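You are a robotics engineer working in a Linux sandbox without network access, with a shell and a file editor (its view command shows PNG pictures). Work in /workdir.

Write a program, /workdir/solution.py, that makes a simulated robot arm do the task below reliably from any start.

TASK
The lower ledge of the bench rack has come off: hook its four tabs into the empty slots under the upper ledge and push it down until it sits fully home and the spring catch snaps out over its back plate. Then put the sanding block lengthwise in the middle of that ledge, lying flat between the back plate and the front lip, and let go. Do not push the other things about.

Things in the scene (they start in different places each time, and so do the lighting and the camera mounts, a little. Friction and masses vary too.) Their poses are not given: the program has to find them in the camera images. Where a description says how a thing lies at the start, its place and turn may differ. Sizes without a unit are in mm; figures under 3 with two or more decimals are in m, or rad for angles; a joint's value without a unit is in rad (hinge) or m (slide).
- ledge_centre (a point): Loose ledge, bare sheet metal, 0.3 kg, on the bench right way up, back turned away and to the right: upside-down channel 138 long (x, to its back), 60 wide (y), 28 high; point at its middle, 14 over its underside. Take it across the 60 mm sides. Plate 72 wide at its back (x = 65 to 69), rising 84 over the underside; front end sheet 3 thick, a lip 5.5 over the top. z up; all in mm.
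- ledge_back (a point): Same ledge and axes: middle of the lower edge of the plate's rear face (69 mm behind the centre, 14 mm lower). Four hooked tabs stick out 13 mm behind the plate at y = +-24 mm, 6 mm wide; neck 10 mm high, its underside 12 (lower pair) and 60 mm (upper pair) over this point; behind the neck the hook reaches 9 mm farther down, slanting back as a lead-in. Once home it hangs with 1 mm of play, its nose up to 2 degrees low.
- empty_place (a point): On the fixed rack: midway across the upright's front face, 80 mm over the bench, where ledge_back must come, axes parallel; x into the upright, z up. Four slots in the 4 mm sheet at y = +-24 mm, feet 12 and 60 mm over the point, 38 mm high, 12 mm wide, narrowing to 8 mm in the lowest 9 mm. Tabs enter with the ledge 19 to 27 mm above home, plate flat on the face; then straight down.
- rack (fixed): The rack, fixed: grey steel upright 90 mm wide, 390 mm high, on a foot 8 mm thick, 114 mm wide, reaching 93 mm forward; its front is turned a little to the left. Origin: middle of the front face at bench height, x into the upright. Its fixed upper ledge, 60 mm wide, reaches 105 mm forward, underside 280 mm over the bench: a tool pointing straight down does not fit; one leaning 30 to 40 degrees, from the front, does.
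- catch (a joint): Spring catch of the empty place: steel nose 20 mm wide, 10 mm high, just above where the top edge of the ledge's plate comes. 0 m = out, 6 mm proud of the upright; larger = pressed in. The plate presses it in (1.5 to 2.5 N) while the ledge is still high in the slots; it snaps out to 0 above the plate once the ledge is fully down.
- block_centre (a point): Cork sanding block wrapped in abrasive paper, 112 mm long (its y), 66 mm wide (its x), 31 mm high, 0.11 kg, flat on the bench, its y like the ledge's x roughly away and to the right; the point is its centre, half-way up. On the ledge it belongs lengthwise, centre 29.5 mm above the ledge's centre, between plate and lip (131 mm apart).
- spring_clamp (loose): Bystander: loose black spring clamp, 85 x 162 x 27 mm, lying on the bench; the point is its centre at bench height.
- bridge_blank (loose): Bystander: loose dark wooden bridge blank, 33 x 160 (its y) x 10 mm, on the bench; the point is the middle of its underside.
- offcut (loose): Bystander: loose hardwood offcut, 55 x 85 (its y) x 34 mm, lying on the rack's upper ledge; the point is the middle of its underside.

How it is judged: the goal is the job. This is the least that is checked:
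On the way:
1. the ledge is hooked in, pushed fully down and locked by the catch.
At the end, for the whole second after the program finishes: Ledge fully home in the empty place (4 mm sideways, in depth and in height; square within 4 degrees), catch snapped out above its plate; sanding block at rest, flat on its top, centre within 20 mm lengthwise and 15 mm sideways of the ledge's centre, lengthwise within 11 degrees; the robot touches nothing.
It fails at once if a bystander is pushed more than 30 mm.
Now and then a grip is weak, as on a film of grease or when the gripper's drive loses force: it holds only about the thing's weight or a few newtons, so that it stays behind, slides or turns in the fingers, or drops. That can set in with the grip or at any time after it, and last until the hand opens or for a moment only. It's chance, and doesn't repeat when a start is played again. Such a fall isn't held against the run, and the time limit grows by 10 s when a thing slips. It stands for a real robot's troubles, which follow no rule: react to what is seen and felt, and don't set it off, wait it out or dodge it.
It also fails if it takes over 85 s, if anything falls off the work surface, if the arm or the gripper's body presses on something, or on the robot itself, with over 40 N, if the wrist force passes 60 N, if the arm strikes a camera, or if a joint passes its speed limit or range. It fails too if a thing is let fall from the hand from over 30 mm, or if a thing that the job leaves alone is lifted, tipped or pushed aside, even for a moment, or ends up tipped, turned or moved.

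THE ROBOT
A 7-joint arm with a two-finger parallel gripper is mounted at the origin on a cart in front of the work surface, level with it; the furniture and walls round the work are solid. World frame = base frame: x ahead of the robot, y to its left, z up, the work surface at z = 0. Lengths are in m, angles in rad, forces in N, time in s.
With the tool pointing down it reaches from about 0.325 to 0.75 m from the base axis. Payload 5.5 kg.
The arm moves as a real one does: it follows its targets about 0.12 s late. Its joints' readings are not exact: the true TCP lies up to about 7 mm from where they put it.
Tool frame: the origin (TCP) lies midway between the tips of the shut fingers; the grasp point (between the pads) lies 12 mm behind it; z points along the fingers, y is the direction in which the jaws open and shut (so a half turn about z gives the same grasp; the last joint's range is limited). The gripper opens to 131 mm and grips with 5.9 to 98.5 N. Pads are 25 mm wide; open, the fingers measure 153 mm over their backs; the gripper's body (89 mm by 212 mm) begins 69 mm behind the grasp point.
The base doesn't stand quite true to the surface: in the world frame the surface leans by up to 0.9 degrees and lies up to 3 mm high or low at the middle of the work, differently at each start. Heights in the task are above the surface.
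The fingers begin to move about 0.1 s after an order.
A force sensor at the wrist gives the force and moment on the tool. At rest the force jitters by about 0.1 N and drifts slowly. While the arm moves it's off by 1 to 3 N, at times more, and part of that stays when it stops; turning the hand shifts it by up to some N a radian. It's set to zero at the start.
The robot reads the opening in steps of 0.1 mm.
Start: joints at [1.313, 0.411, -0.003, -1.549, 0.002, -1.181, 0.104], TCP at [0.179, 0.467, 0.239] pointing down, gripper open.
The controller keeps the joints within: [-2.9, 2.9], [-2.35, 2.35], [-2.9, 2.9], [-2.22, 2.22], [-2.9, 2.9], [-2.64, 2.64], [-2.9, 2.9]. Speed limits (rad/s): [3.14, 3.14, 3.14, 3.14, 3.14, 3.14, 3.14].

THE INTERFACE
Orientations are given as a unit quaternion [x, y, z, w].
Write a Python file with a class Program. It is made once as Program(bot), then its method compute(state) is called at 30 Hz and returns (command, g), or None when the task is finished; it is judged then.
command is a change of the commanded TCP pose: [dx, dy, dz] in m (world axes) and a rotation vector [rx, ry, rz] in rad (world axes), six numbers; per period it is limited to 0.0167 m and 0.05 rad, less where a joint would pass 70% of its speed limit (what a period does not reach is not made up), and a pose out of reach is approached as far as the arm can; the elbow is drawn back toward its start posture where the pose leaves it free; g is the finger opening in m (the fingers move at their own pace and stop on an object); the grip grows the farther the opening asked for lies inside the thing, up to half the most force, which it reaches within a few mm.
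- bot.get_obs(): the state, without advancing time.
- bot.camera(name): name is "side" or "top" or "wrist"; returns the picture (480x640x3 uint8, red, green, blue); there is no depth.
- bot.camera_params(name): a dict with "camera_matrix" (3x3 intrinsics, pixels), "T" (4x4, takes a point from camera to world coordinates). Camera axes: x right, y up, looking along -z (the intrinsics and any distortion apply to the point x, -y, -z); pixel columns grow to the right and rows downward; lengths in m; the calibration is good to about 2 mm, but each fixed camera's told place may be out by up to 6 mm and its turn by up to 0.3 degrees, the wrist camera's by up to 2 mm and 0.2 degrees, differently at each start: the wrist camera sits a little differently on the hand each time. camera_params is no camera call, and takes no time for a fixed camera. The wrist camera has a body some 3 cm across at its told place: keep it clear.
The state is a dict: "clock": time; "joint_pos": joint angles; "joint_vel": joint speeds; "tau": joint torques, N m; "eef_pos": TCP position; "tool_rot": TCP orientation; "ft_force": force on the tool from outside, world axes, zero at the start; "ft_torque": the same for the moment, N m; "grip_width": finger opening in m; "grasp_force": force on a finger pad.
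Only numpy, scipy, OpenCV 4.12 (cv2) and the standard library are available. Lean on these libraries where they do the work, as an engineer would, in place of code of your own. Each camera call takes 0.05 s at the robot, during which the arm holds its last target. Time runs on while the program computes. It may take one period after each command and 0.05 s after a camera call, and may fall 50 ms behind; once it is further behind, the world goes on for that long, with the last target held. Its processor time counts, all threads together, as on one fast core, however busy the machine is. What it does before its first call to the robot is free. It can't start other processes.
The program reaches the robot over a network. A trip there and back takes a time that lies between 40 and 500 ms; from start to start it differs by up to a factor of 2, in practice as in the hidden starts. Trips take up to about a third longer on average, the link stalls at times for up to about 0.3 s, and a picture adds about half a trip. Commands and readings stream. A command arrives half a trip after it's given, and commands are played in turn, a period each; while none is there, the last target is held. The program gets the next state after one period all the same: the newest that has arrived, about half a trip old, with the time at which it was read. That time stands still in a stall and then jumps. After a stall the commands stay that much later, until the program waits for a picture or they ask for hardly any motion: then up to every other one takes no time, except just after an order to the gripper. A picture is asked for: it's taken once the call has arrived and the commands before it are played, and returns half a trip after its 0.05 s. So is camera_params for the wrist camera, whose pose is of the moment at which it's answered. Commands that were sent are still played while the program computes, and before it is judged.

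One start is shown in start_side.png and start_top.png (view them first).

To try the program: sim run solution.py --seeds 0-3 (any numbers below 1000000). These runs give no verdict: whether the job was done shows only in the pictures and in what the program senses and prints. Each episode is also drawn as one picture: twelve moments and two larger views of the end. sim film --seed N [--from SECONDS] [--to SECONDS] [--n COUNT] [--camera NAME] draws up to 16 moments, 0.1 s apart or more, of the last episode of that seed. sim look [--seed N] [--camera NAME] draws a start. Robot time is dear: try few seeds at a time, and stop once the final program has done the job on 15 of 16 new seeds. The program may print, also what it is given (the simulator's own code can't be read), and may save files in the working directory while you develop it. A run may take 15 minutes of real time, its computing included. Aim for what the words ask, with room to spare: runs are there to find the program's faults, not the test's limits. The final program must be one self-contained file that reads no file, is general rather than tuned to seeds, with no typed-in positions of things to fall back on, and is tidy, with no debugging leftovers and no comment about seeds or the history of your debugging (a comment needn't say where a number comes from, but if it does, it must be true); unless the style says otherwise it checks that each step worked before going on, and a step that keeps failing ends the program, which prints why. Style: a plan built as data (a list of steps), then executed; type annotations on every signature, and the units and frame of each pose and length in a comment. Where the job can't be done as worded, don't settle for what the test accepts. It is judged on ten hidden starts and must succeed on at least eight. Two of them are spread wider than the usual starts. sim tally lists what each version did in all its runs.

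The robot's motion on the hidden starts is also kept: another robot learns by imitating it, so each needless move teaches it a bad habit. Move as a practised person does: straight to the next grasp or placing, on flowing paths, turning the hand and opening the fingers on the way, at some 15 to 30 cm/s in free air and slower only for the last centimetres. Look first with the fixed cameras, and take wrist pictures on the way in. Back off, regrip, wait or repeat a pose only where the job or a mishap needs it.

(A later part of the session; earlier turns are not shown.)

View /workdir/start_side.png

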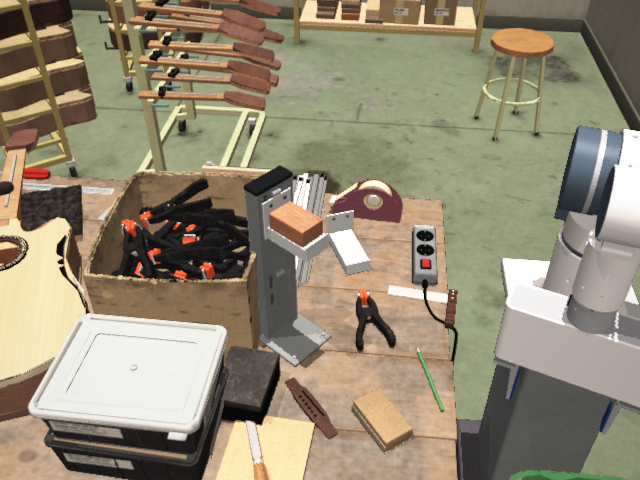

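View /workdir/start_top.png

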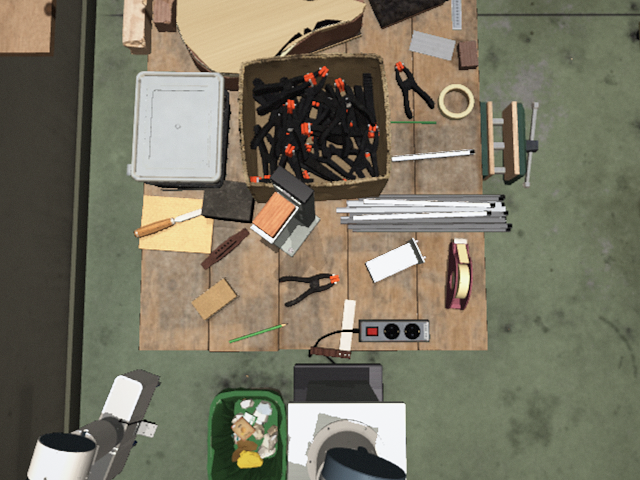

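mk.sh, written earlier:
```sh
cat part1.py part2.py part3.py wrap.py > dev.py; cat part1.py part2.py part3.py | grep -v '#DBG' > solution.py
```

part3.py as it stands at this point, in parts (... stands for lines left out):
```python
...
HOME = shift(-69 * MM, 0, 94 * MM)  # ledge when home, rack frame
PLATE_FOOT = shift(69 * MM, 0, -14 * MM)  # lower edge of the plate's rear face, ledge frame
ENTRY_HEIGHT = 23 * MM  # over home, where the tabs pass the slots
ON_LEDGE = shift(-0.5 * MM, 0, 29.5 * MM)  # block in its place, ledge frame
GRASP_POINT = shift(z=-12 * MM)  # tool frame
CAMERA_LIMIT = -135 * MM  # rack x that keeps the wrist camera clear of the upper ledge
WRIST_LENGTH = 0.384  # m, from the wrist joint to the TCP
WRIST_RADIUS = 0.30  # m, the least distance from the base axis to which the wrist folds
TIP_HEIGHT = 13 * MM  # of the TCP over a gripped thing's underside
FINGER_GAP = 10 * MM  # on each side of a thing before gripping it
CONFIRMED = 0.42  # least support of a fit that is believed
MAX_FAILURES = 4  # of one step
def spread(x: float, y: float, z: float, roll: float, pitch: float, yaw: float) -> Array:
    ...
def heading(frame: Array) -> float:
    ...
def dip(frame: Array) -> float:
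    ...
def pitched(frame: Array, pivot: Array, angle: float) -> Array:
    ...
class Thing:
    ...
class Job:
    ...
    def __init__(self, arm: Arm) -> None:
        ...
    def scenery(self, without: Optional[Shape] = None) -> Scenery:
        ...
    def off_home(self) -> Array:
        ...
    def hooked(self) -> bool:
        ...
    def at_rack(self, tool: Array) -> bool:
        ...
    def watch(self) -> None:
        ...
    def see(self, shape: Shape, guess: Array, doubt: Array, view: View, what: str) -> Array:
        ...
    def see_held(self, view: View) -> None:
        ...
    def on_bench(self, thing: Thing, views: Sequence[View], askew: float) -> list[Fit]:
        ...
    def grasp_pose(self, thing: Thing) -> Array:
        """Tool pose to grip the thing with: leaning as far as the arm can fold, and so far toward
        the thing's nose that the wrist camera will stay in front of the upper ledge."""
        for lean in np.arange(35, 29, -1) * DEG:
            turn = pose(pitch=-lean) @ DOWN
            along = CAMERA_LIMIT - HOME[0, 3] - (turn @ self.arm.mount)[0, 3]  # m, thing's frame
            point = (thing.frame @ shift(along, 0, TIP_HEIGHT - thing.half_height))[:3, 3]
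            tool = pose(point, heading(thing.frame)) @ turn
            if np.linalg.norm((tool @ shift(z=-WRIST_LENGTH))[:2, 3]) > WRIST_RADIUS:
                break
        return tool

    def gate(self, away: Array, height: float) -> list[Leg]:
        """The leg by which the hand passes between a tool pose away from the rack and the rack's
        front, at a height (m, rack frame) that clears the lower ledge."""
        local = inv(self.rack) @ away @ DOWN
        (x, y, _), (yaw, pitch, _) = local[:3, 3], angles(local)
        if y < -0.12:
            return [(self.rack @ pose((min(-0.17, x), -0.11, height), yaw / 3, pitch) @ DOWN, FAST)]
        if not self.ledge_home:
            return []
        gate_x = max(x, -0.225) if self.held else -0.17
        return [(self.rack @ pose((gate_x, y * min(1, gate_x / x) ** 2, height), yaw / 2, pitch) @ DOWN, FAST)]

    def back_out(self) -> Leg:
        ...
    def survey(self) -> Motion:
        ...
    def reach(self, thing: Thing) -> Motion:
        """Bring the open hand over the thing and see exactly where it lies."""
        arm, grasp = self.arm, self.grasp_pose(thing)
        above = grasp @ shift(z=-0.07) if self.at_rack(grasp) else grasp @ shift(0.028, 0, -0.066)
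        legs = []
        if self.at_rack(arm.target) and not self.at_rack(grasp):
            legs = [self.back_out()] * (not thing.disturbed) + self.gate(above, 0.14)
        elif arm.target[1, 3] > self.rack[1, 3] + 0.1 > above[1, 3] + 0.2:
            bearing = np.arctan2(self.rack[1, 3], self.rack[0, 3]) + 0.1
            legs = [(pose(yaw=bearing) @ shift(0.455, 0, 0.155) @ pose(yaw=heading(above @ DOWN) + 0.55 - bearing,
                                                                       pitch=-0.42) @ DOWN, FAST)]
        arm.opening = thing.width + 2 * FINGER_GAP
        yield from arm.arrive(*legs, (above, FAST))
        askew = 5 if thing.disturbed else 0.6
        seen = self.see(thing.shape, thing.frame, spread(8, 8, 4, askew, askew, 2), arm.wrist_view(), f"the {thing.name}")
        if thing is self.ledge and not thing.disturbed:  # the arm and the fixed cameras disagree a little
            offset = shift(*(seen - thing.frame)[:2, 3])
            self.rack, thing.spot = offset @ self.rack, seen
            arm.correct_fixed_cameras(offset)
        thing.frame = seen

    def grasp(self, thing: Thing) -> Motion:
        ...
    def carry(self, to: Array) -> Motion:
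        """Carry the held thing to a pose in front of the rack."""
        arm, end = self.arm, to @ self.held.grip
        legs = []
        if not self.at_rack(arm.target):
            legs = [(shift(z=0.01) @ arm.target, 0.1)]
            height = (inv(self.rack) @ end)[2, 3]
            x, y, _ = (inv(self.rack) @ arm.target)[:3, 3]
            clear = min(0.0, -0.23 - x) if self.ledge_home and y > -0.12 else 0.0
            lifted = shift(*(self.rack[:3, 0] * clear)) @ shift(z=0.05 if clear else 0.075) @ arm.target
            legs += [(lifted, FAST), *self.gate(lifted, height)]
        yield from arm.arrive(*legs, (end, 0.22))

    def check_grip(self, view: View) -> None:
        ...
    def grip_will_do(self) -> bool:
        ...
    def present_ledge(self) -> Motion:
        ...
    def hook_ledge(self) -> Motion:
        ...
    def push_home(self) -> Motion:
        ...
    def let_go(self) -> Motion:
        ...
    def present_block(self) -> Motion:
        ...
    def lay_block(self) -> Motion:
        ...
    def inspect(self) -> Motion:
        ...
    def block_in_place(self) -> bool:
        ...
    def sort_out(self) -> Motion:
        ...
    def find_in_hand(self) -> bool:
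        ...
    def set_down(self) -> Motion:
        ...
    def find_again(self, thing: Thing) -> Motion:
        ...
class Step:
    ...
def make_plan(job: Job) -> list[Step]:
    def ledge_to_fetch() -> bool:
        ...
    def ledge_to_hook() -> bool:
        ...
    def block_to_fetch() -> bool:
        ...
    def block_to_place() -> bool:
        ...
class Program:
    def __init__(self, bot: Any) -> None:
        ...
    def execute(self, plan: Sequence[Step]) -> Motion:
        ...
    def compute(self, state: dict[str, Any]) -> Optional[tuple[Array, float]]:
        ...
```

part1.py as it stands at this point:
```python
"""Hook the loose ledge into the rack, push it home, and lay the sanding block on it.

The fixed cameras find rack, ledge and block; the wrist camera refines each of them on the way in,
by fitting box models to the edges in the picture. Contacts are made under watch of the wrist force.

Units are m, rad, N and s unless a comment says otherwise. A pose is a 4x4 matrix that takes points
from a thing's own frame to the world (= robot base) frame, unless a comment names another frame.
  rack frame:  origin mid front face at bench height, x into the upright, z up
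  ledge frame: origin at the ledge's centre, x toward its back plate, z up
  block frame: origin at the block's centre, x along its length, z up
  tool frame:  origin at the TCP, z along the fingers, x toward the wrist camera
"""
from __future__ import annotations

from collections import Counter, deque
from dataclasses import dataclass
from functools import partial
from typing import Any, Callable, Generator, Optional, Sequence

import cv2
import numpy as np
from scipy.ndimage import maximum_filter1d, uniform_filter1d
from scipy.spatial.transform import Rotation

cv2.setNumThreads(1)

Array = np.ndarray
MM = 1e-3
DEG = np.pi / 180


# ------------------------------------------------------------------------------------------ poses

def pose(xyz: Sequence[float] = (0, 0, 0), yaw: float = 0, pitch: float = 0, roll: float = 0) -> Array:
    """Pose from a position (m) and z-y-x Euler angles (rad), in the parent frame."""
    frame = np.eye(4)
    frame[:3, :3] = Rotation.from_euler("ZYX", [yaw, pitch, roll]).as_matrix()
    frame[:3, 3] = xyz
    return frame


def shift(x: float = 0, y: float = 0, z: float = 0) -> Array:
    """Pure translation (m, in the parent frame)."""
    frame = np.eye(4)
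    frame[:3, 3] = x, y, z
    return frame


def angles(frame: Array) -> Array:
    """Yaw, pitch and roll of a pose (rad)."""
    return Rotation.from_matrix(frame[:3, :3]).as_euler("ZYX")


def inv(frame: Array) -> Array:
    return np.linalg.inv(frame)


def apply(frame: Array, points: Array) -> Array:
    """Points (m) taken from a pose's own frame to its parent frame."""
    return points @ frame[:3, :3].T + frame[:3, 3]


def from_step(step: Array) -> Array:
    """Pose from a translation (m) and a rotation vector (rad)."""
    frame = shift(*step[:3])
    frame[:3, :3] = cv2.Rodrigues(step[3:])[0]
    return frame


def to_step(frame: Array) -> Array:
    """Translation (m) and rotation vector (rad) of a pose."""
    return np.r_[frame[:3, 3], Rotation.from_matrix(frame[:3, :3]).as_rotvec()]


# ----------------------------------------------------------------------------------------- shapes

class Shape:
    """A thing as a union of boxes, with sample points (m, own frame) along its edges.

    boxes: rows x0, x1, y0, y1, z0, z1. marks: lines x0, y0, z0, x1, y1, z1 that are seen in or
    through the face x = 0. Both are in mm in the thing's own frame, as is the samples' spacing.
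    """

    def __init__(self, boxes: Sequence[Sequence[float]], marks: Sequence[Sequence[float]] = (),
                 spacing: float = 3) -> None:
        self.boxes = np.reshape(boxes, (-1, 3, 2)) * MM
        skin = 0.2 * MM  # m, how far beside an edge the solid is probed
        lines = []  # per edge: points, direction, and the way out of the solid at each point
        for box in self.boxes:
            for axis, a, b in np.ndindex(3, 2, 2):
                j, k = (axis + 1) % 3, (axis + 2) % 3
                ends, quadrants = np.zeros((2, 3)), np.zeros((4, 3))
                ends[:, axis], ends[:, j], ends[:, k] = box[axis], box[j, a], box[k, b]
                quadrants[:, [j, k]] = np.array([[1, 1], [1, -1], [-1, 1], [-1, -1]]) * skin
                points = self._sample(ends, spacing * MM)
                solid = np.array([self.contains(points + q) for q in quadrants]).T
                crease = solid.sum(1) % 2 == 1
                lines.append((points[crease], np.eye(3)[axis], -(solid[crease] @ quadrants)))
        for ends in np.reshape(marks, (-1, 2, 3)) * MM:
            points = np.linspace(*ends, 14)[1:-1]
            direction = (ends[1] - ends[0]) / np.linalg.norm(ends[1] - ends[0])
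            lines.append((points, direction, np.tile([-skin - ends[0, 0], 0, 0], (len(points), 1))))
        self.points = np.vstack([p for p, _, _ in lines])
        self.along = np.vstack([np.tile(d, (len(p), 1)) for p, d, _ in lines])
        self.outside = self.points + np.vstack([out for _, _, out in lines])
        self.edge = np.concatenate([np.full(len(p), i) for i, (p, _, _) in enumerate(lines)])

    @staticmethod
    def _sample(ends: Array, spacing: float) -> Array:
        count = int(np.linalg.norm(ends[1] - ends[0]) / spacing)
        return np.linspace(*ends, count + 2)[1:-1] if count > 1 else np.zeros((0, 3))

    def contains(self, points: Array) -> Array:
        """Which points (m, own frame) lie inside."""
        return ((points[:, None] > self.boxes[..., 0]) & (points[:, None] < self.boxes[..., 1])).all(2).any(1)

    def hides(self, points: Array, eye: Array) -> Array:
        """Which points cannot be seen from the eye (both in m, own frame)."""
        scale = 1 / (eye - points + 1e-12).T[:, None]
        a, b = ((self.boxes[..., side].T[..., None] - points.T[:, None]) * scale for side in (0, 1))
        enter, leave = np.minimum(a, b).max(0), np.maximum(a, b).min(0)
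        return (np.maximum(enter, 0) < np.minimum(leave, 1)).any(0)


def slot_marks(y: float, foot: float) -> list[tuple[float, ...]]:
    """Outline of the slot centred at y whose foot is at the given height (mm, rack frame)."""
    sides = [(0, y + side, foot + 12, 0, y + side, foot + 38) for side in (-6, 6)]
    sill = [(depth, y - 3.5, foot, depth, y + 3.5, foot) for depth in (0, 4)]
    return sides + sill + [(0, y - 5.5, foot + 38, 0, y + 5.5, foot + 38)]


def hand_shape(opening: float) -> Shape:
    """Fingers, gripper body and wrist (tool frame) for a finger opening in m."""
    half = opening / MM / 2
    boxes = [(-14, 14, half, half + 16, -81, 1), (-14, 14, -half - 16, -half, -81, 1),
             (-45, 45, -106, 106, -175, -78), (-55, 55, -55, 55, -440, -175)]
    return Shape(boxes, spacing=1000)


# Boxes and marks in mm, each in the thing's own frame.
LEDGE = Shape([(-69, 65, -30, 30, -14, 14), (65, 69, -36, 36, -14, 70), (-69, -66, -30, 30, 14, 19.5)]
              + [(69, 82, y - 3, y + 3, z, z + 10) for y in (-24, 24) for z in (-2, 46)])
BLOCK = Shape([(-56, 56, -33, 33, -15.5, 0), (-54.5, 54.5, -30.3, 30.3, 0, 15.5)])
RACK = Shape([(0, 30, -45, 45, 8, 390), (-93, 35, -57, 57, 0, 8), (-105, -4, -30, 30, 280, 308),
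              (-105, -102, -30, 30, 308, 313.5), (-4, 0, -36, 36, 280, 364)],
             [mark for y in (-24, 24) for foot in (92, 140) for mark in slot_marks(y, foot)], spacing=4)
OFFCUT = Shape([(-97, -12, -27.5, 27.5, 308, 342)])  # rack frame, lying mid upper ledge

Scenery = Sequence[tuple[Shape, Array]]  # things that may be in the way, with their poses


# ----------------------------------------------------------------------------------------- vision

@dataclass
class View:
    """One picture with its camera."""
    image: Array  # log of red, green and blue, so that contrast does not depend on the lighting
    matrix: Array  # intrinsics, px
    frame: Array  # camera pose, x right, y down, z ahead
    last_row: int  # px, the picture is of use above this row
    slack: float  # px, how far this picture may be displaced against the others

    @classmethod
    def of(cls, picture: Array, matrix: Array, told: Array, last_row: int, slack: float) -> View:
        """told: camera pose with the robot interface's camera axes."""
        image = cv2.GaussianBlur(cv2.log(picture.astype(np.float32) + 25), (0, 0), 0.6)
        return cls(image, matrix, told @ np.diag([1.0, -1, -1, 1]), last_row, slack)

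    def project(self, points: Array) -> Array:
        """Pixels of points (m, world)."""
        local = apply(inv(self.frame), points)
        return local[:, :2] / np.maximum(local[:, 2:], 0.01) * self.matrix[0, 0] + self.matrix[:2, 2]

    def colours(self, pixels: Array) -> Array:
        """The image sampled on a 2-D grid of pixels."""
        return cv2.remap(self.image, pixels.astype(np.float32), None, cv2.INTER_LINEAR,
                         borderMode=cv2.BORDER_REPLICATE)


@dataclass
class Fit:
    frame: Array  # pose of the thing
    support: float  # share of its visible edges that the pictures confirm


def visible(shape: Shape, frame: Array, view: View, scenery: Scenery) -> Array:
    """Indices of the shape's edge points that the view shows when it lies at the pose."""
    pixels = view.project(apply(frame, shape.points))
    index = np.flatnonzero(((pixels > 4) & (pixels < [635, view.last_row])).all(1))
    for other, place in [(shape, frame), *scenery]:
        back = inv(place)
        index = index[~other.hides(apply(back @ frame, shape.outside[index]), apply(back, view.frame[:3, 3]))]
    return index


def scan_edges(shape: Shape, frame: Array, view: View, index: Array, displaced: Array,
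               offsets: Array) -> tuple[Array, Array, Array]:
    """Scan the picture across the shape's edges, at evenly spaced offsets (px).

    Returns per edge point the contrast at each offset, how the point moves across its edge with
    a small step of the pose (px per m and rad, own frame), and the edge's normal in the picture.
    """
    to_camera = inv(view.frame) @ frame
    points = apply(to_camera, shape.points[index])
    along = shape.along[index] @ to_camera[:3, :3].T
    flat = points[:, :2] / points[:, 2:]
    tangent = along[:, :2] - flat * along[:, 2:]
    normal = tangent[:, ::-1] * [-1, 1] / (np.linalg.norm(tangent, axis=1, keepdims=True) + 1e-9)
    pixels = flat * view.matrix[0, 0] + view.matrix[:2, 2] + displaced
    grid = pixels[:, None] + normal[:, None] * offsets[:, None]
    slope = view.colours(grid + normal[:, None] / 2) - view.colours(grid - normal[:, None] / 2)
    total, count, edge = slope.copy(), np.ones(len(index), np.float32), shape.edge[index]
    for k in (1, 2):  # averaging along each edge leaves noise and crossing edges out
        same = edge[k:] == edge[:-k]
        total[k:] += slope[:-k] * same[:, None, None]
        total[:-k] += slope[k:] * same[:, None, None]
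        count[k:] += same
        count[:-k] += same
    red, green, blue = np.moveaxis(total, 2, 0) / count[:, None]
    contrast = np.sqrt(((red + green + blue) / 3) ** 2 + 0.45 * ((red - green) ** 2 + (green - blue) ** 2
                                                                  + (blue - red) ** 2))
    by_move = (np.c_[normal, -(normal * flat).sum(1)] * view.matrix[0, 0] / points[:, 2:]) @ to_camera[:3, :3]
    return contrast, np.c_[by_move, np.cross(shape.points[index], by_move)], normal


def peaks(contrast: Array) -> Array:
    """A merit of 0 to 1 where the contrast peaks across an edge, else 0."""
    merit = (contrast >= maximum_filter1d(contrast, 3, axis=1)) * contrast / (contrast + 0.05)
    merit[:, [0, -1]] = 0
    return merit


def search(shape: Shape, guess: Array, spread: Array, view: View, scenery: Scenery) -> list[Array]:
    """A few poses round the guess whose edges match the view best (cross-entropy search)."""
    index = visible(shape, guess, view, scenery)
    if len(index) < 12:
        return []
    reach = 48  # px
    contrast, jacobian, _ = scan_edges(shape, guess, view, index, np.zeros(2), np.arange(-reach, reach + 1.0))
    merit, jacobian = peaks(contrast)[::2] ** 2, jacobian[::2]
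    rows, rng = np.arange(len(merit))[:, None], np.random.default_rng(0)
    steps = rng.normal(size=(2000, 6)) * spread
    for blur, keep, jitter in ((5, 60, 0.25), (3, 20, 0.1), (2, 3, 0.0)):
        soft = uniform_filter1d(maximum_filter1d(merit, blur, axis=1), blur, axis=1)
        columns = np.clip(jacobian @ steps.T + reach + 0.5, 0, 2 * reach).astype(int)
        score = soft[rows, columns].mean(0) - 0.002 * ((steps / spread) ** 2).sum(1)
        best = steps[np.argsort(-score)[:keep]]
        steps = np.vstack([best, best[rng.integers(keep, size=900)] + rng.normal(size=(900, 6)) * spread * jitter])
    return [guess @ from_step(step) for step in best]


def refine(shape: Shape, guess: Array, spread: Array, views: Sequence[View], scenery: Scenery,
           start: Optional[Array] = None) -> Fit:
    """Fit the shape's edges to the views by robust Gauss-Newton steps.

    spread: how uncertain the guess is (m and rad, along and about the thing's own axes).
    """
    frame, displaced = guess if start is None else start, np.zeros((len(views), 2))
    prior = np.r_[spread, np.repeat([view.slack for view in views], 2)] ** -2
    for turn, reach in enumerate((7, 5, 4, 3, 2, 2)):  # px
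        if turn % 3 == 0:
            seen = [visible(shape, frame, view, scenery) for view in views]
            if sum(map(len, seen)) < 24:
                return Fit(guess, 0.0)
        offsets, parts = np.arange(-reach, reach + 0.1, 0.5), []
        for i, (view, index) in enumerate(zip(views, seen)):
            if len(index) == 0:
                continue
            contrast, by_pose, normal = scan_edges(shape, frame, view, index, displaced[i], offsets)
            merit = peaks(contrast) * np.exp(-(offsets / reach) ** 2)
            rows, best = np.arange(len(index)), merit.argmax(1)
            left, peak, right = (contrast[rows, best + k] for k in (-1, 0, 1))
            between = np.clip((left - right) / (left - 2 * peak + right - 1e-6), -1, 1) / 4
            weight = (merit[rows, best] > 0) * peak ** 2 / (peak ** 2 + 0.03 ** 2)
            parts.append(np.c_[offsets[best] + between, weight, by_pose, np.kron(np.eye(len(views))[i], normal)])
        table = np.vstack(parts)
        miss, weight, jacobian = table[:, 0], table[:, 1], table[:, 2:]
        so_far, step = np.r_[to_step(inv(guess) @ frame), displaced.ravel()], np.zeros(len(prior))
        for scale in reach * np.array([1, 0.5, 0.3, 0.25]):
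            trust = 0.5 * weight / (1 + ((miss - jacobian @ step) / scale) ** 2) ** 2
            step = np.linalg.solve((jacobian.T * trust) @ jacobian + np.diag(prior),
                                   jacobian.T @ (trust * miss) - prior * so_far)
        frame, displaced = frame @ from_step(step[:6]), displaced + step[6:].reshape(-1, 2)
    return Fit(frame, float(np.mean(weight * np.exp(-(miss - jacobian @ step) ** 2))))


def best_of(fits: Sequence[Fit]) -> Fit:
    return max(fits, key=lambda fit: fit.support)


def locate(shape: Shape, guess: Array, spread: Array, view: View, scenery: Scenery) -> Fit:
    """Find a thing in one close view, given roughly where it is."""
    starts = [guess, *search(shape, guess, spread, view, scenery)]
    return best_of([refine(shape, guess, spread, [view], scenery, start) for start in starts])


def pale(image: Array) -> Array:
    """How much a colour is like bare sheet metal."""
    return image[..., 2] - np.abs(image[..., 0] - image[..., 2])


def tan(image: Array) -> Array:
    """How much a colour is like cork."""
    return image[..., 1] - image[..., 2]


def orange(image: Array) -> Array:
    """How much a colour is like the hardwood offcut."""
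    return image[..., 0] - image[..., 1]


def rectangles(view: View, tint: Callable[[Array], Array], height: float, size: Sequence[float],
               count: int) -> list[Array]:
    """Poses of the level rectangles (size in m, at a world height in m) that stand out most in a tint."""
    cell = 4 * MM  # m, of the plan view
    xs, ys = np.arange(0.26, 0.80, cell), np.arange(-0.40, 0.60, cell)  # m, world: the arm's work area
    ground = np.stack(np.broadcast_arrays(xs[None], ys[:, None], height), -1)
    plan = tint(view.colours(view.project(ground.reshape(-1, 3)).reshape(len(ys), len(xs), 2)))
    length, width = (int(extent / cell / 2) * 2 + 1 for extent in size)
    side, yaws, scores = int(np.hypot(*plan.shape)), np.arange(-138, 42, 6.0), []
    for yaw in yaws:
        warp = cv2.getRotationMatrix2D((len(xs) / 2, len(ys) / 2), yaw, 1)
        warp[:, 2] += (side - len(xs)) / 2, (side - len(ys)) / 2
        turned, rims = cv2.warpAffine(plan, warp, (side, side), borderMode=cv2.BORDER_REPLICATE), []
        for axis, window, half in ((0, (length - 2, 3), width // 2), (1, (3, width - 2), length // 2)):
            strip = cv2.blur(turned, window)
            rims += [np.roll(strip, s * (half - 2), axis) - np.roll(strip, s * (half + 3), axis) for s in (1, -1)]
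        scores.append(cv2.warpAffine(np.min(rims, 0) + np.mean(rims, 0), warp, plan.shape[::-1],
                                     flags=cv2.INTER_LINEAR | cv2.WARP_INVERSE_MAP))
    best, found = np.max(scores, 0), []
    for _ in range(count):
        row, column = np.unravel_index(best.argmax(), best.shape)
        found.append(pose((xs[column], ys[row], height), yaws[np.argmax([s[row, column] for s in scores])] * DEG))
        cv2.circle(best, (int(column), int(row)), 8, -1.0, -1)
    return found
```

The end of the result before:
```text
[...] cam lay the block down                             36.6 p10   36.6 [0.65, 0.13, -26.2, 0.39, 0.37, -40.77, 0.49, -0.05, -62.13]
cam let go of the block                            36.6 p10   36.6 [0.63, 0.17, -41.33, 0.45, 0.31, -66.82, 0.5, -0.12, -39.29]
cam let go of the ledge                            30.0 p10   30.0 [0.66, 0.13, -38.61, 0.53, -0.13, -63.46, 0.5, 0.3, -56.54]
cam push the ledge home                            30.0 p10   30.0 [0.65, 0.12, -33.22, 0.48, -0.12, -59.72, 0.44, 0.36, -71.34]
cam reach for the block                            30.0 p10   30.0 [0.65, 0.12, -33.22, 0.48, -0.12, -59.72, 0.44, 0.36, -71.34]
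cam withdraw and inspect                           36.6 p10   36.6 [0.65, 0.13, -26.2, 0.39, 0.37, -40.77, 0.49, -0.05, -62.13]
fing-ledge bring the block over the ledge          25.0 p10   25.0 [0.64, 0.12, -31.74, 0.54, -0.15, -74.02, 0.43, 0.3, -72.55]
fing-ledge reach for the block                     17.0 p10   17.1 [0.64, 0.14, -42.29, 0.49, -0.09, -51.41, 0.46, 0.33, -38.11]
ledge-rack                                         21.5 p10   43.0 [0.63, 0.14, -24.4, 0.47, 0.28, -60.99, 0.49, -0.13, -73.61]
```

```bash
cd /workdir; python3 - <<'E'
s=open('part3.py').read()
s=s.replace('''    def gate(self''','''    def over(self, tool: Array) -> Array:
        """A tool pose raised 7 cm off the bench. To the right of the rack it is also turned part of
        the way toward the rack's heading, which swings the gripper's wide body clear of the rack."""
        local = inv(self.rack) @ tool @ DOWN
        turn = -0.35 * heading(local) if local[1, 3] < -0.12 else 0.0
        return pose(tool[:3, 3] + [0, 0, 0.07], turn) @ shift(*-tool[:3, 3]) @ tool

    def gate(self''')
s=s.replace("else grasp @ shift(0.028, 0, -0.066)","else self.over(grasp)")
s=s.replace("""            lifted = shift(*(self.rack[:3, 0] * clear)) @ shift(z=0.05 if clear else 0.075) @ arm.target
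""","""            lifted = shift(*(self.rack[:3, 0] * clear)) @ self.over(arm.target)
""")
open('part3.py','w').write(s)
E
sh mk.sh;OMP_NUM_THREADS=1 python3 fake.py 0 60 | grep -v '^cam'  & OMP_NUM_THREADS=1 python3 /workdir/fake.py 1 80 | grep -v '^cam' > /tmp/f1; wait; echo; cat /tmp/f1
```

```text
-qd                                                -1.7 p10   -1.5 [0.65, 0.16, -25.98, 0.5, 0.4, -69.2, 0.55, -0.08, -49.73]
-time                                             -20.1 p10  -19.3 [0.67, 0.16, -42.93, 0.4, 0.41, -55.42, 0.55, -0.18, -48.27]
block-ledge                                         9.4 p10   12.4 [0.66, 0.13, -38.61, 0.53, -0.13, -63.46, 0.5, 0.3, -56.54]
block-rack                                         40.0 p10   40.0 [0.67, 0.16, -22.41, 0.47, 0.36, -44.61, 0.55, -0.1, -74.47]
body-ledge bring the block over the ledge          31.9 p10   39.5 [0.63, 0.12, -20.91, 0.45, 0.27, -48.91, 0.54, -0.1, -67.55]
body-ledge grasp the block                         31.9 p10   39.5 [0.63, 0.12, -20.91, 0.45, 0.27, -48.91, 0.54, -0.1, -67.55]
body-ledge reach for the block                     37.7 p10   37.7 [0.65, 0.16, -27.34, 0.46, 0.4, -70.47, 0.56, -0.13, -55.0]
body-rack bring the block over the ledge           19.0 p10   37.4 [0.63, 0.15, -29.6, 0.46, 0.33, -52.66, 0.53, -0.08, -71.83]
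body-rack bring the ledge before the slots         21.6 p10   41.0 [0.63, 0.12, -32.15, 0.54, -0.1, -63.68, 0.47, 0.34, -38.02]
body-rack grasp the block                          24.5 p10   55.2 [0.63, 0.12, -20.91, 0.45, 0.27, -48.91, 0.54, -0.1, -67.55]
body-rack grasp the ledge                          32.8 p10   67.3 [0.63, 0.12, -32.15, 0.54, -0.1, -63.68, 0.47, 0.34, -38.02]
body-rack hook the tabs in                         38.5 p10   38.5 [0.67, 0.13, -38.43, 0.5, 0.42, -47.57, 0.55, -0.07, -50.62]
body-rack lay the block down                       35.2 p10   35.2 [0.65, 0.13, -29.85, 0.45, 0.27, -46.64, 0.52, -0.17, -38.69]
body-rack let go of the block                      42.4 p10   42.4 [0.67, 0.13, -27.42, 0.41, 0.41, -73.77, 0.48, -0.07, -46.09]
body-rack push the ledge home                      38.5 p10   38.5 [0.66, 0.14, -38.91, 0.44, 0.35, -45.99, 0.53, -0.14, -48.99]
body-rack reach for the block                      20.0 p10   38.0 [0.63, 0.15, -29.6, 0.46, 0.33, -52.66, 0.53, -0.08, -71.83]
body-rack reach for the ledge                      17.0 p10   53.3 [0.63, 0.12, -32.15, 0.54, -0.1, -63.68, 0.47, 0.34, -38.02]
body-rack withdraw and inspect                     41.9 p10   41.9 [0.66, 0.13, -41.98, 0.48, -0.07, -41.32, 0.46, 0.39, -55.34]
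fing-ledge bring the block over the ledge          25.0 p10   25.0 [0.66, 0.13, -38.61, 0.53, -0.13, -63.46, 0.5, 0.3, -56.54]
fing-ledge reach for the block                     17.0 p10   17.2 [0.67, 0.17, -42.63, 0.55, -0.05, -39.63, 0.4, 0.43, -42.18]
ledge-rack                                         21.5 p10   43.0 [0.63, 0.14, -24.4, 0.47, 0.28, -60.99, 0.49, -0.13, -73.61]

-ikerr bring the ledge before the slots            -5.8 p10   -0.0 [0.66, 0.16, -38.91, 0.48, -0.17, -39.35, 0.46, 0.42, -62.72]
-ikerr grasp the ledge                             -7.6 p10   -0.0 [0.66, 0.16, -38.91, 0.48, -0.17, -39.35, 0.46, 0.42, -62.72]
-ikerr reach for the ledge                         -0.8 p10   -0.0 [0.66, 0.16, -38.91, 0.48, -0.17, -39.35, 0.46, 0.42, -62.72]
-qd                                                -2.2 p10   -1.5 [0.67, 0.12, -21.46, 0.51, 0.42, -72.82, 0.51, -0.14, -62.96]
-time                                             -20.0 p10  -19.4 [0.67, 0.15, -28.38, 0.4, 0.43, -75.9, 0.48, -0.17, -67.97]
block-ledge                                         8.8 p10   13.3 [0.65, 0.17, -39.4, 0.56, -0.14, -59.91, 0.49, 0.33, -55.12]
block-rack                                         40.0 p10   40.0 [0.63, 0.16, -33.14, 0.47, 0.42, -47.01, 0.5, -0.05, -65.97]
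body-ledge bring the block over the ledge          35.8 p10   53.6 [0.63, 0.14, -40.7, 0.48, 0.39, -41.22, 0.53, -0.1, -74.78]
body-ledge grasp the block                         35.8 p10   71.8 [0.63, 0.14, -40.7, 0.48, 0.39, -41.22, 0.53, -0.1, -74.78]
body-ledge reach for the block                     37.7 p10   37.7 [0.64, 0.15, -33.48, 0.44, 0.43, -65.15, 0.51, -0.11, -75.36]
body-rack bring the block over the ledge           15.9 p10   34.4 [0.63, 0.14, -40.7, 0.48, 0.39, -41.22, 0.53, -0.1, -74.78]
body-rack bring the ledge before the slots          0.0 p10   36.6 [0.63, 0.13, -18.21, 0.54, -0.06, -74.12, 0.47, 0.34, -60.18]
body-rack grasp the block                          26.2 p10   68.8 [0.63, 0.14, -40.7, 0.48, 0.39, -41.22, 0.53, -0.1, -74.78]
body-rack grasp the ledge                           0.0 p10   60.4 [0.63, 0.13, -18.21, 0.54, -0.06, -74.12, 0.47, 0.34, -60.18]
body-rack hook the tabs in                         38.5 p10   38.5 [0.66, 0.14, -26.11, 0.44, 0.29, -39.3, 0.49, -0.13, -55.35]
body-rack lay the block down                       35.2 p10   35.2 [0.64, 0.16, -33.77, 0.39, 0.41, -43.0, 0.5, -0.13, -69.61]
body-rack let go of the block                      42.4 p10   42.4 [0.65, 0.13, -36.39, 0.46, 0.37, -74.71, 0.5, -0.17, -47.84]
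body-rack push the ledge home                      38.5 p10   38.5 [0.67, 0.15, -28.38, 0.4, 0.43, -75.9, 0.48, -0.17, -67.97]
body-rack reach for the block                      15.4 p10   34.6 [0.63, 0.14, -40.7, 0.48, 0.39, -41.22, 0.53, -0.1, -74.78]
body-rack reach for the ledge                       0.0 p10   40.7 [0.63, 0.13, -18.21, 0.54, -0.06, -74.12, 0.47, 0.34, -60.18]
body-rack withdraw and inspect                     41.9 p10   41.9 [0.66, 0.16, -38.91, 0.48, -0.17, -39.35, 0.46, 0.42, -62.72]
fing-ledge bring the block over the ledge          25.0 p10   25.0 [0.63, 0.12, -41.14, 0.48, -0.17, -44.31, 0.45, 0.29, -56.05]
fing-ledge reach for the block                      9.6 p10   17.2 [0.66, 0.16, -38.91, 0.48, -0.17, -39.35, 0.46, 0.42, -62.72]
ledge-rack                                         20.5 p10   43.0 [0.66, 0.17, -35.95, 0.51, 0.29, -57.68, 0.49, -0.09, -45.41]
```

```bash
cd /workdir; python3 - <<'E'
s=open('part1.py').read()
s=s.replace('''    def hides(''','''    def distance(self, points: Array) -> float:
        """Least distance (m) to any of the points (m, own frame)."""
        beyond = np.maximum(self.boxes[..., 0] - points[:, None], points[:, None] - self.boxes[..., 1])
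        return float(np.linalg.norm(np.maximum(beyond, 0), axis=2).min())

    def hides(''')
s=s.replace('''
Scenery =''','''GRIPPER_BODY = Shape([(-45, 45, -106, 106, -175, -81)], spacing=10)  # tool frame

Scenery =''')
open('part1.py','w').write(s)
s=open('part3.py').read()
s=s.replace('''                break
        return tool
''','''                break
        for skew in np.arange(0, 13, 3) * DEG:  # close beside the rack; the fingers then turn the thing
            tool = pose(point, heading(thing.frame) + skew) @ turn
            if RACK.distance(apply(inv(self.rack) @ tool, GRIPPER_BODY.points)) > 20 * MM:
                break
        return tool
''')
open('part3.py','w').write(s)
E
sh mk.sh; sim run dev.py --seeds 3-10
```

```text
seed 3: ran (33.64 s, 0.98 s of it while the program computed)
  peaks (forces smoothed over 0.04 s; joint_speed as a share of its limit): {'wrist_N': 23.16, 'joint_speed': 0.43}
  printed:
    d/r4617.pkl
    0.1 survey the bench
       rack 0.57
       ledge 0.73 [393.2 410.4  13.2] -45.0
       block 0.63 [539.8 -87.7  14.7] -53.0
    1.0 reach for the ledge
       see the ledge 0.85 [ 5.9 -3.5 -4.1  0.2 -0.4  0. ]
    3.7 grasp the ledge
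       grasp 0.06006 48.75463297030335
    5.3 bring the ledge before the slots
       see the ledge where it was gripped 0.52 [-3.1  1.1  2.5  0.1  0.5  0.6]
       see the slots 0.60 [-2.4 -3.5 -4.4 -0.4 -0.1 -0.1]
    7.8 hook the tabs in
       hook [-0.9  0.3 22.7]
    10.7 push the ledge home
       see the ledge where it was gripped 0.66 [-0.3 -1.   0.7  0.1 -1.1  0.4]
       see the slots 0.72 [-1.   2.7  2.  -0.  -0.1  0. ]
       home [-0.2 -0.8  1.5] [ 0.7 -1.   0.2]
    12.6 let go of the ledge
    12.9 reach for the block
       see the block 0.64 [-3.7 -6.2 -2.1 -0.   0.  -0.3]
    15.5 grasp the block
       grasp 0.06405 49.06292598199798
    17.1 bring the block over the ledge
    Could not bring the block over the ledge: the block slipped out.
    18.1 sort out the mishap
       again 0.63 [529.6 -95.5   5.8] [-47.4  -1.6   1.7]
    20.6 reach for the block
       see the block 0.66 [-2.6  2.2  0.5 -2.4 -0.6 -0.2]
    22.3 grasp the block
       grasp 0.06384000000000001 56.72836039481808
    23.8 bring the block over the ledge
       see the block where it was gripped 0.78 [-6.6 -1.  -1.8 -0.   2.2 -0.2]
    Could not bring the block over the ledge: the block has slid or turned in the fingers.
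    26.7 sort out the mishap
       in hand 0.91 [-29.6  -1.5   6.5] 9.0
    27.0 bring the block over the ledge
       see the block where it was gripped 0.73 [-1.5 -0.3  1.4  0.1 -0.3  0.1]
       see the ledge 0.59 [ 2.5 -1.   3.1  0.1 -0.  -0.1]
    28.3 lay the block down
       lay -7.005704943801941
    30.5 let go of the block
    30.8 withdraw and inspect
       see the block on the ledge 0.71 [-8.8 -2.9  1.   0.1  0.5 -0.6]
    Done: the ledge is home and the block lies on it.
seed 4: ran (23.82 s, 0.5 s of it while the program computed)
  peaks (forces smoothed over 0.04 s; joint_speed as a share of its limit): {'wrist_N': 18.21, 'joint_speed': 0.35}
  printed:
    d/r68632.pkl
    0.1 survey the bench
       rack 0.63
       ledge 0.80 [506.5 -92.7  14.6] -65.0
       block 0.69 [427.8 407.5  14.9] -50.0
    0.9 reach for the ledge
       see the ledge 0.87 [11.7 -6.2  0.3 -0.5 -0.3  0.2]
    4.2 grasp the ledge
       grasp 0.05985 49.16462481021881
    5.7 bring the ledge before the slots
       see the ledge where it was gripped 0.86 [-2.1 -1.1  0.7 -0.8  0.5  0.5]
       see the slots 0.67 [ 2.1  2.4 -1.7 -0.7 -0.1 -0.2]
    8.2 hook the tabs in
       hook [-1.5 -0.3 22.7]
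    10.9 push the ledge home
       see the ledge where it was gripped 0.87 [ 0.2 -0.1  1.1 -0.1 -1.9 -0.1]
       see the slots 0.72 [-2.3 -0.6  1.6 -0.1 -0.1  0. ]
       home [ 0.2 -0.9  1.2] [ 0.1 -1.9  0.1]
    13.0 let go of the ledge
    13.3 reach for the block
       see the block 0.66 [ 6.9 -2.4  1.2 -0.  -0.   0.1]
    15.6 grasp the block
       grasp 0.063945 49.12211894989014
    17.1 bring the block over the ledge
       see the block where it was gripped 0.58 [-1.4 -0.6  2.9 -0.1  0.1  0.4]
       see the ledge 0.88 [-0.1 -3.1 -0.7  0.1  0.  -0.2]
    19.5 lay the block down
       lay 1.7249550493210024
    20.9 let go of the block
    21.2 withdraw and inspect
       see the block on the ledge 0.65 [ 0.7  0.4  2.4  0.4 -0.7  1. ]
    Done: the ledge is home and the block lies on it.
seed 5: ran (5.76 s, 1.18 s of it while the program computed)
  peaks (forces smoothed over 0.04 s; joint_speed as a share of its limit): {'wrist_N': 0.13, 'joint_speed': 0.0}
  printed:
    d/r85548.pkl
    0.1 survey the bench
       rack 0.66
       ledge 0.75 [492.7 291.4  14.5] -66.0
       block 0.31 [706.6  30.9  15.6] -45.0
    Could not survey the bench: the block is not to be seen.
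    1.1 survey the bench
       rack 0.67
       ledge 0.74 [492.6 291.4  14.5] -66.0
       block 0.34 [707.9  32.4  15.6] -49.0
    Could not survey the bench: the block is not to be seen.
    2.2 survey the bench
       rack 0.66
       ledge 0.74 [492.6 291.4  14.5] -66.0
       block 0.31 [708.4  32.6  15.5] -50.0
    Could not survey the bench: the block is not to be seen.
    3.2 survey the bench
       rack 0.67
       ledge 0.74 [492.7 291.4  14.5] -66.0
       block 0.32 [707.6  31.8  15.7] -48.0
    Could not survey the bench: the block is not to be seen.
    Giving up: the step 'survey the bench' has failed 4 times.
seed 6: ran (25.2 s, 0.51 s of it while the program computed)
  peaks (forces smoothed over 0.04 s; joint_speed as a share of its limit): {'wrist_N': 27.22, 'joint_speed': 0.42}
  printed:
    d/r22039.pkl
    0.1 survey the bench
       rack 0.57
       ledge 0.73 [414.4 379.3  13.4] -51.0
       block 0.65 [536.2 -99.4  14.2] -48.0
    0.8 reach for the ledge
       see the ledge 0.88 [ 6.4 -6.   4.3 -0.4  0.  -0.1]
    3.6 grasp the ledge
       grasp 0.059955 48.845593380808765
    5.1 bring the ledge before the slots
       see the ledge where it was gripped 0.84 [-3.3 -0.4  2.  -0.5  0.4  1.2]
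       see the slots 0.76 [-1.9 -4.7 -1.7 -0.7 -0.1  0.1]
    7.4 hook the tabs in
       hook [-0.5 -0.8 23.3]
    10.2 push the ledge home
       see the ledge where it was gripped 0.89 [ 0.3 -0.5  0.6 -0.2 -1.3  0.3]
       see the slots 0.70 [-0.9 -0.   0.4 -0.1 -0.1 -0.1]
       home [ 1.  -1.  -1.6] [ 0.3 -1.4  0. ]
    12.7 let go of the ledge
    13.0 reach for the block
       see the block 0.67 [-3.6 -8.6  0.4  0.  -0.   0.1]
    15.6 grasp the block
       grasp 0.064155 50.23550983508109
    17.2 bring the block over the ledge
       see the block where it was gripped 0.46 [ 0.9 -0.2  5.1 -0.  -0.5  0.2]
       see the ledge 0.90 [ 1.6  1.   0.7 -0.   0.1  0. ]
    20.0 lay the block down
       lay -1.8933272469785802
    21.9 let go of the block
    22.4 withdraw and inspect
       see the block on the ledge 0.73 [ 2.3  1.3  1.6  0.3 -0.7  2.3]
    Done: the ledge is home and the block lies on it.
seed 7: ran (24.52 s, 0.48 s of it while the program computed)
  peaks (forces smoothed over 0.04 s; joint_speed as a share of its limit): {'wrist_N': 18.58, 'joint_speed': 0.4}
  printed:
    d/r23556.pkl
    0.1 survey the bench
       rack 0.56
       ledge 0.70 [451.8 337.6  15.5] -45.0
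       block 0.70 [ 521.1 -107.4   15. ] -48.0
    0.9 reach for the ledge
       see the ledge 0.92 [ 9.6 -8.3 -0.4  0.  -0.3 -0.4]
    3.6 grasp the ledge
       grasp 0.06006 48.73309851739123
    5.1 bring the ledge before the slots
       see the ledge where it was gripped 0.73 [-3.3  0.8  2.9 -0.   0.8  1.1]
       see the slots 0.71 [-2.6 -0.4 -0.  -0.6 -0.1  0.4]
    7.0 hook the tabs in
       hook [-1.2 -0.7 23.3]
    9.8 push the ledge home
       see the ledge where it was gripped 0.78 [-0.2 -0.5  1.6 -0.1 -2.6  0.3]
       see the slots 0.70 [-1.4  0.2 -0.6 -0.1 -0.1 -0.2]
       home [ 0.6 -0.7  1. ] [ 0.3 -2.6  0.3]
    13.0 let go of the ledge
    13.3 reach for the block
       see the block 0.63 [ -1.4 -11.9  -1.4   0.1   0.   -0.5]
    16.0 grasp the block
       grasp 0.06384000000000001 49.37683582305908
    17.5 bring the block over the ledge
       see the block where it was gripped 0.75 [-0.8 -0.2  4.  -0.1  0.5 -0. ]
       see the ledge 0.84 [ 0.1  0.6  2.1  0.  -0.2 -0.1]
    20.2 lay the block down
       lay 1.9066370907442585
    21.6 let go of the block
    21.9 withdraw and inspect
       see the block on the ledge 0.65 [-1.   1.   1.2 -0.2 -0.6  0.7]
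    Done: the ledge is home and the block lies on it.
seed 8: ran (28.98 s, 1.35 s of it while the program computed)
  peaks (forces smoothed over 0.04 s; joint_speed as a share of its limit): {'wrist_N': 40.72, 'joint_speed': 0.39}
  printed:
    d/r49010.pkl
    0.1 survey the bench
       rack 0.60
       ledge 0.78 [ 526.3 -164.4   16.4] -58.0
       block 0.70 [479.7 287.8  16.1] -63.0
    0.9 reach for the ledge
       see the ledge 0.85 [ 1.2 -4.4 -4.6 -0.4 -0.1 -0.1]
    4.6 grasp the ledge
       grasp 0.05985 49.01845872402191
    6.2 bring the ledge before the slots
       see the ledge where it was gripped 0.87 [-1.1 -0.1  0.3 -0.7  0.6  0.9]
       see the slots 0.73 [ 0.9  3.1 -4.8 -0.3 -0.   0.4]
    8.9 hook the tabs in
       hook [-11.5   3.3  23.2]
    Could not hook the tabs in: the tabs missed the slots.
    11.0 sort out the mishap
       in hand 0.88 [-21.4   0.4  -1.5] 0.0
    11.3 bring the ledge before the slots
       see the ledge where it was gripped 0.88 [-0.1 -0.   0.   0.   0.1  0.1]
       see the slots 0.68 [ 0.8 -3.7 -2.  -0.3  0.  -0. ]
    12.7 hook the tabs in
       hook [-0.6  0.8 22.2]
    15.8 push the ledge home
       see the ledge where it was gripped 0.90 [ 0.3 -0.3  1.2  0.  -2.2 -0.3]
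       see the slots 0.71 [-0.7  1.1  3.   0.1 -0.1 -0.1]
       home [ 1.  -1.2 -0.9] [ 0.2 -2.2 -0.1]
    18.5 let go of the ledge
    18.8 reach for the block
       see the block 0.57 [ 4.3 -0.2 -2.   0.   0.   0.2]
    20.8 grasp the block
       grasp 0.063945 48.97278070449829
    22.2 bring the block over the ledge
       see the block where it was gripped 0.66 [-3.7 -0.2  2.8 -0.1 -1.6  0.5]
    Could not bring the block over the ledge: the block has slid or turned in the fingers.
    24.6 sort out the mishap
       in hand 0.78 [-19.    0.6  -3.1] -5.0
    Could not sort out the mishap: todo.
    25.3 sort out the mishap
       in hand 0.79 [-18.9   0.8  -3. ] -5.0
    Could not sort out the mishap: todo.
    26.1 sort out the mishap
       in hand 0.79 [-18.8   0.9  -3.5] -5.0
    Could not sort out the mishap: todo.
    26.8 sort out the mishap
       in hand 0.80 [-18.9   1.   -3.7] -4.0
    Could not sort out the mishap: todo.
    Giving up: the step 'sort out the mishap' has failed 4 times.
seed 9: ran (23.32 s, 0.45 s of it while the program computed)
  peaks (forces smoothed over 0.04 s; joint_speed as a share of its limit): {'wrist_N': 17.67, 'joint_speed': 0.46}
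  printed:
    d/r10476.pkl
    0.1 survey the bench
       rack 0.62
       ledge 0.72 [507.3 -59.2  12.6] -54.0
       block 0.65 [454.2 315.8  13.9] -70.0
    0.8 reach for the ledge
       see the ledge 0.85 [ 11.  -17.9   0.3  -0.5  -0.3  -0.2]
    4.0 grasp the ledge
       grasp 0.059955 48.90764236450195
    5.5 bring the ledge before the slots
       see the ledge where it was gripped 0.86 [-2.7 -2.  -1.8 -0.1  4.2  0. ]
       see the slots 0.78 [-2.1  4.5  0.9 -0.9 -0.1 -0.1]
    7.9 hook the tabs in
       hook [-0.3 -0.3 22.5]
    10.8 push the ledge home
       see the ledge where it was gripped 0.86 [-0.  -0.1  1.1  0.  -1.6 -0.2]
       see the slots 0.70 [-0.6 -0.1  0.9  0.2 -0.1 -0.1]
       home [ 1.1  1.1 -1.1] [ 0.  -1.5  0.1]
    13.1 let go of the ledge
    13.4 reach for the block
       see the block 0.61 [ 8.3 -9.4  0.8  0.  -0.   0.1]
    15.5 grasp the block
       grasp 0.06405 49.07373547554016
    16.9 bring the block over the ledge
       see the block where it was gripped 0.59 [-1.8 -1.2  2.  -0.1 -0.2  0.2]
       see the ledge 0.81 [ 0.2 -1.7 -2.6  0.1  0.2 -0.2]
    19.0 lay the block down
       lay 1.6790595618870716
    20.4 let go of the block
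    20.7 withdraw and inspect
       see the block on the ledge 0.63 [ 1.2  0.1  2.1  0.3 -0.5  1.3]
    Done: the ledge is home and the block lies on it.
seed 10: ran (23.47 s, 0.44 s of it while the program computed)
  peaks (forces smoothed over 0.04 s; joint_speed as a share of its limit): {'wrist_N': 19.0, 'joint_speed': 0.38}
  printed:
    d/r63060.pkl
    0.1 survey the bench
       rack 0.55
       ledge 0.76 [512.8 -62.6  13.3] -45.0
       block 0.64 [415.9 333.9  14.4] -55.0
    0.8 reach for the ledge
       see the ledge 0.76 [  6.9 -10.9  -1.8  -0.3   0.1   0. ]
    4.0 grasp the ledge
       grasp 0.05985 49.16643977165222
    5.5 bring the ledge before the slots
       see the ledge where it was gripped 0.85 [ 0.1  0.4  1.6 -0.5  0.2  0.4]
       see the slots 0.75 [-0.1  0.5 -4.8 -0.7 -0.1  0.2]
    7.9 hook the tabs in
       hook [ 0.2 -1.1 22. ]
    10.9 push the ledge home
       see the ledge where it was gripped 0.87 [-0.2 -0.2  1.3 -0.1 -1.7 -0.3]
       see the slots 0.69 [-0.1 -0.9  2.3  0.  -0.1 -0. ]
       home [ 0.7  0.2 -0.7] [-0.2 -1.7  0. ]
    13.1 let go of the ledge
    13.4 reach for the block
       see the block 0.61 [10.4 -5.3  2.4  0.  -0.  -0. ]
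    15.6 grasp the block
       grasp 0.063945 49.3324613571167
    17.0 bring the block over the ledge
       see the block where it was gripped 0.66 [-4.9  0.3  0.7  0.   1.  -0. ]
       see the ledge 0.83 [ 1.3 -1.4 -1.5 -0.  -0.3 -0.1]
    19.2 lay the block down
       lay 2.465850000045091
    20.5 let go of the block
    20.8 withdraw and inspect
       see the block on the ledge 0.66 [ 1.2  0.3  1.6 -0.6 -0.6  0.1]
    Done: the ledge is home and the block lies on it.
seed 3 drawn, picture: /workdir/pics/film_23_3.png
seed 4 drawn, picture: /workdir/pics/film_23_4.png
seed 5 drawn, picture: /workdir/pics/film_23_5.png
seed 6 drawn, picture: /workdir/pics/film_23_6.png
seed 7 drawn, picture: /workdir/pics/film_23_7.png
seed 8 drawn, picture: /workdir/pics/film_23_8.png
seed 9 drawn, picture: /workdir/pics/film_23_9.png
seed 10 drawn, picture: /workdir/pics/film_23_10.png
8 run
```

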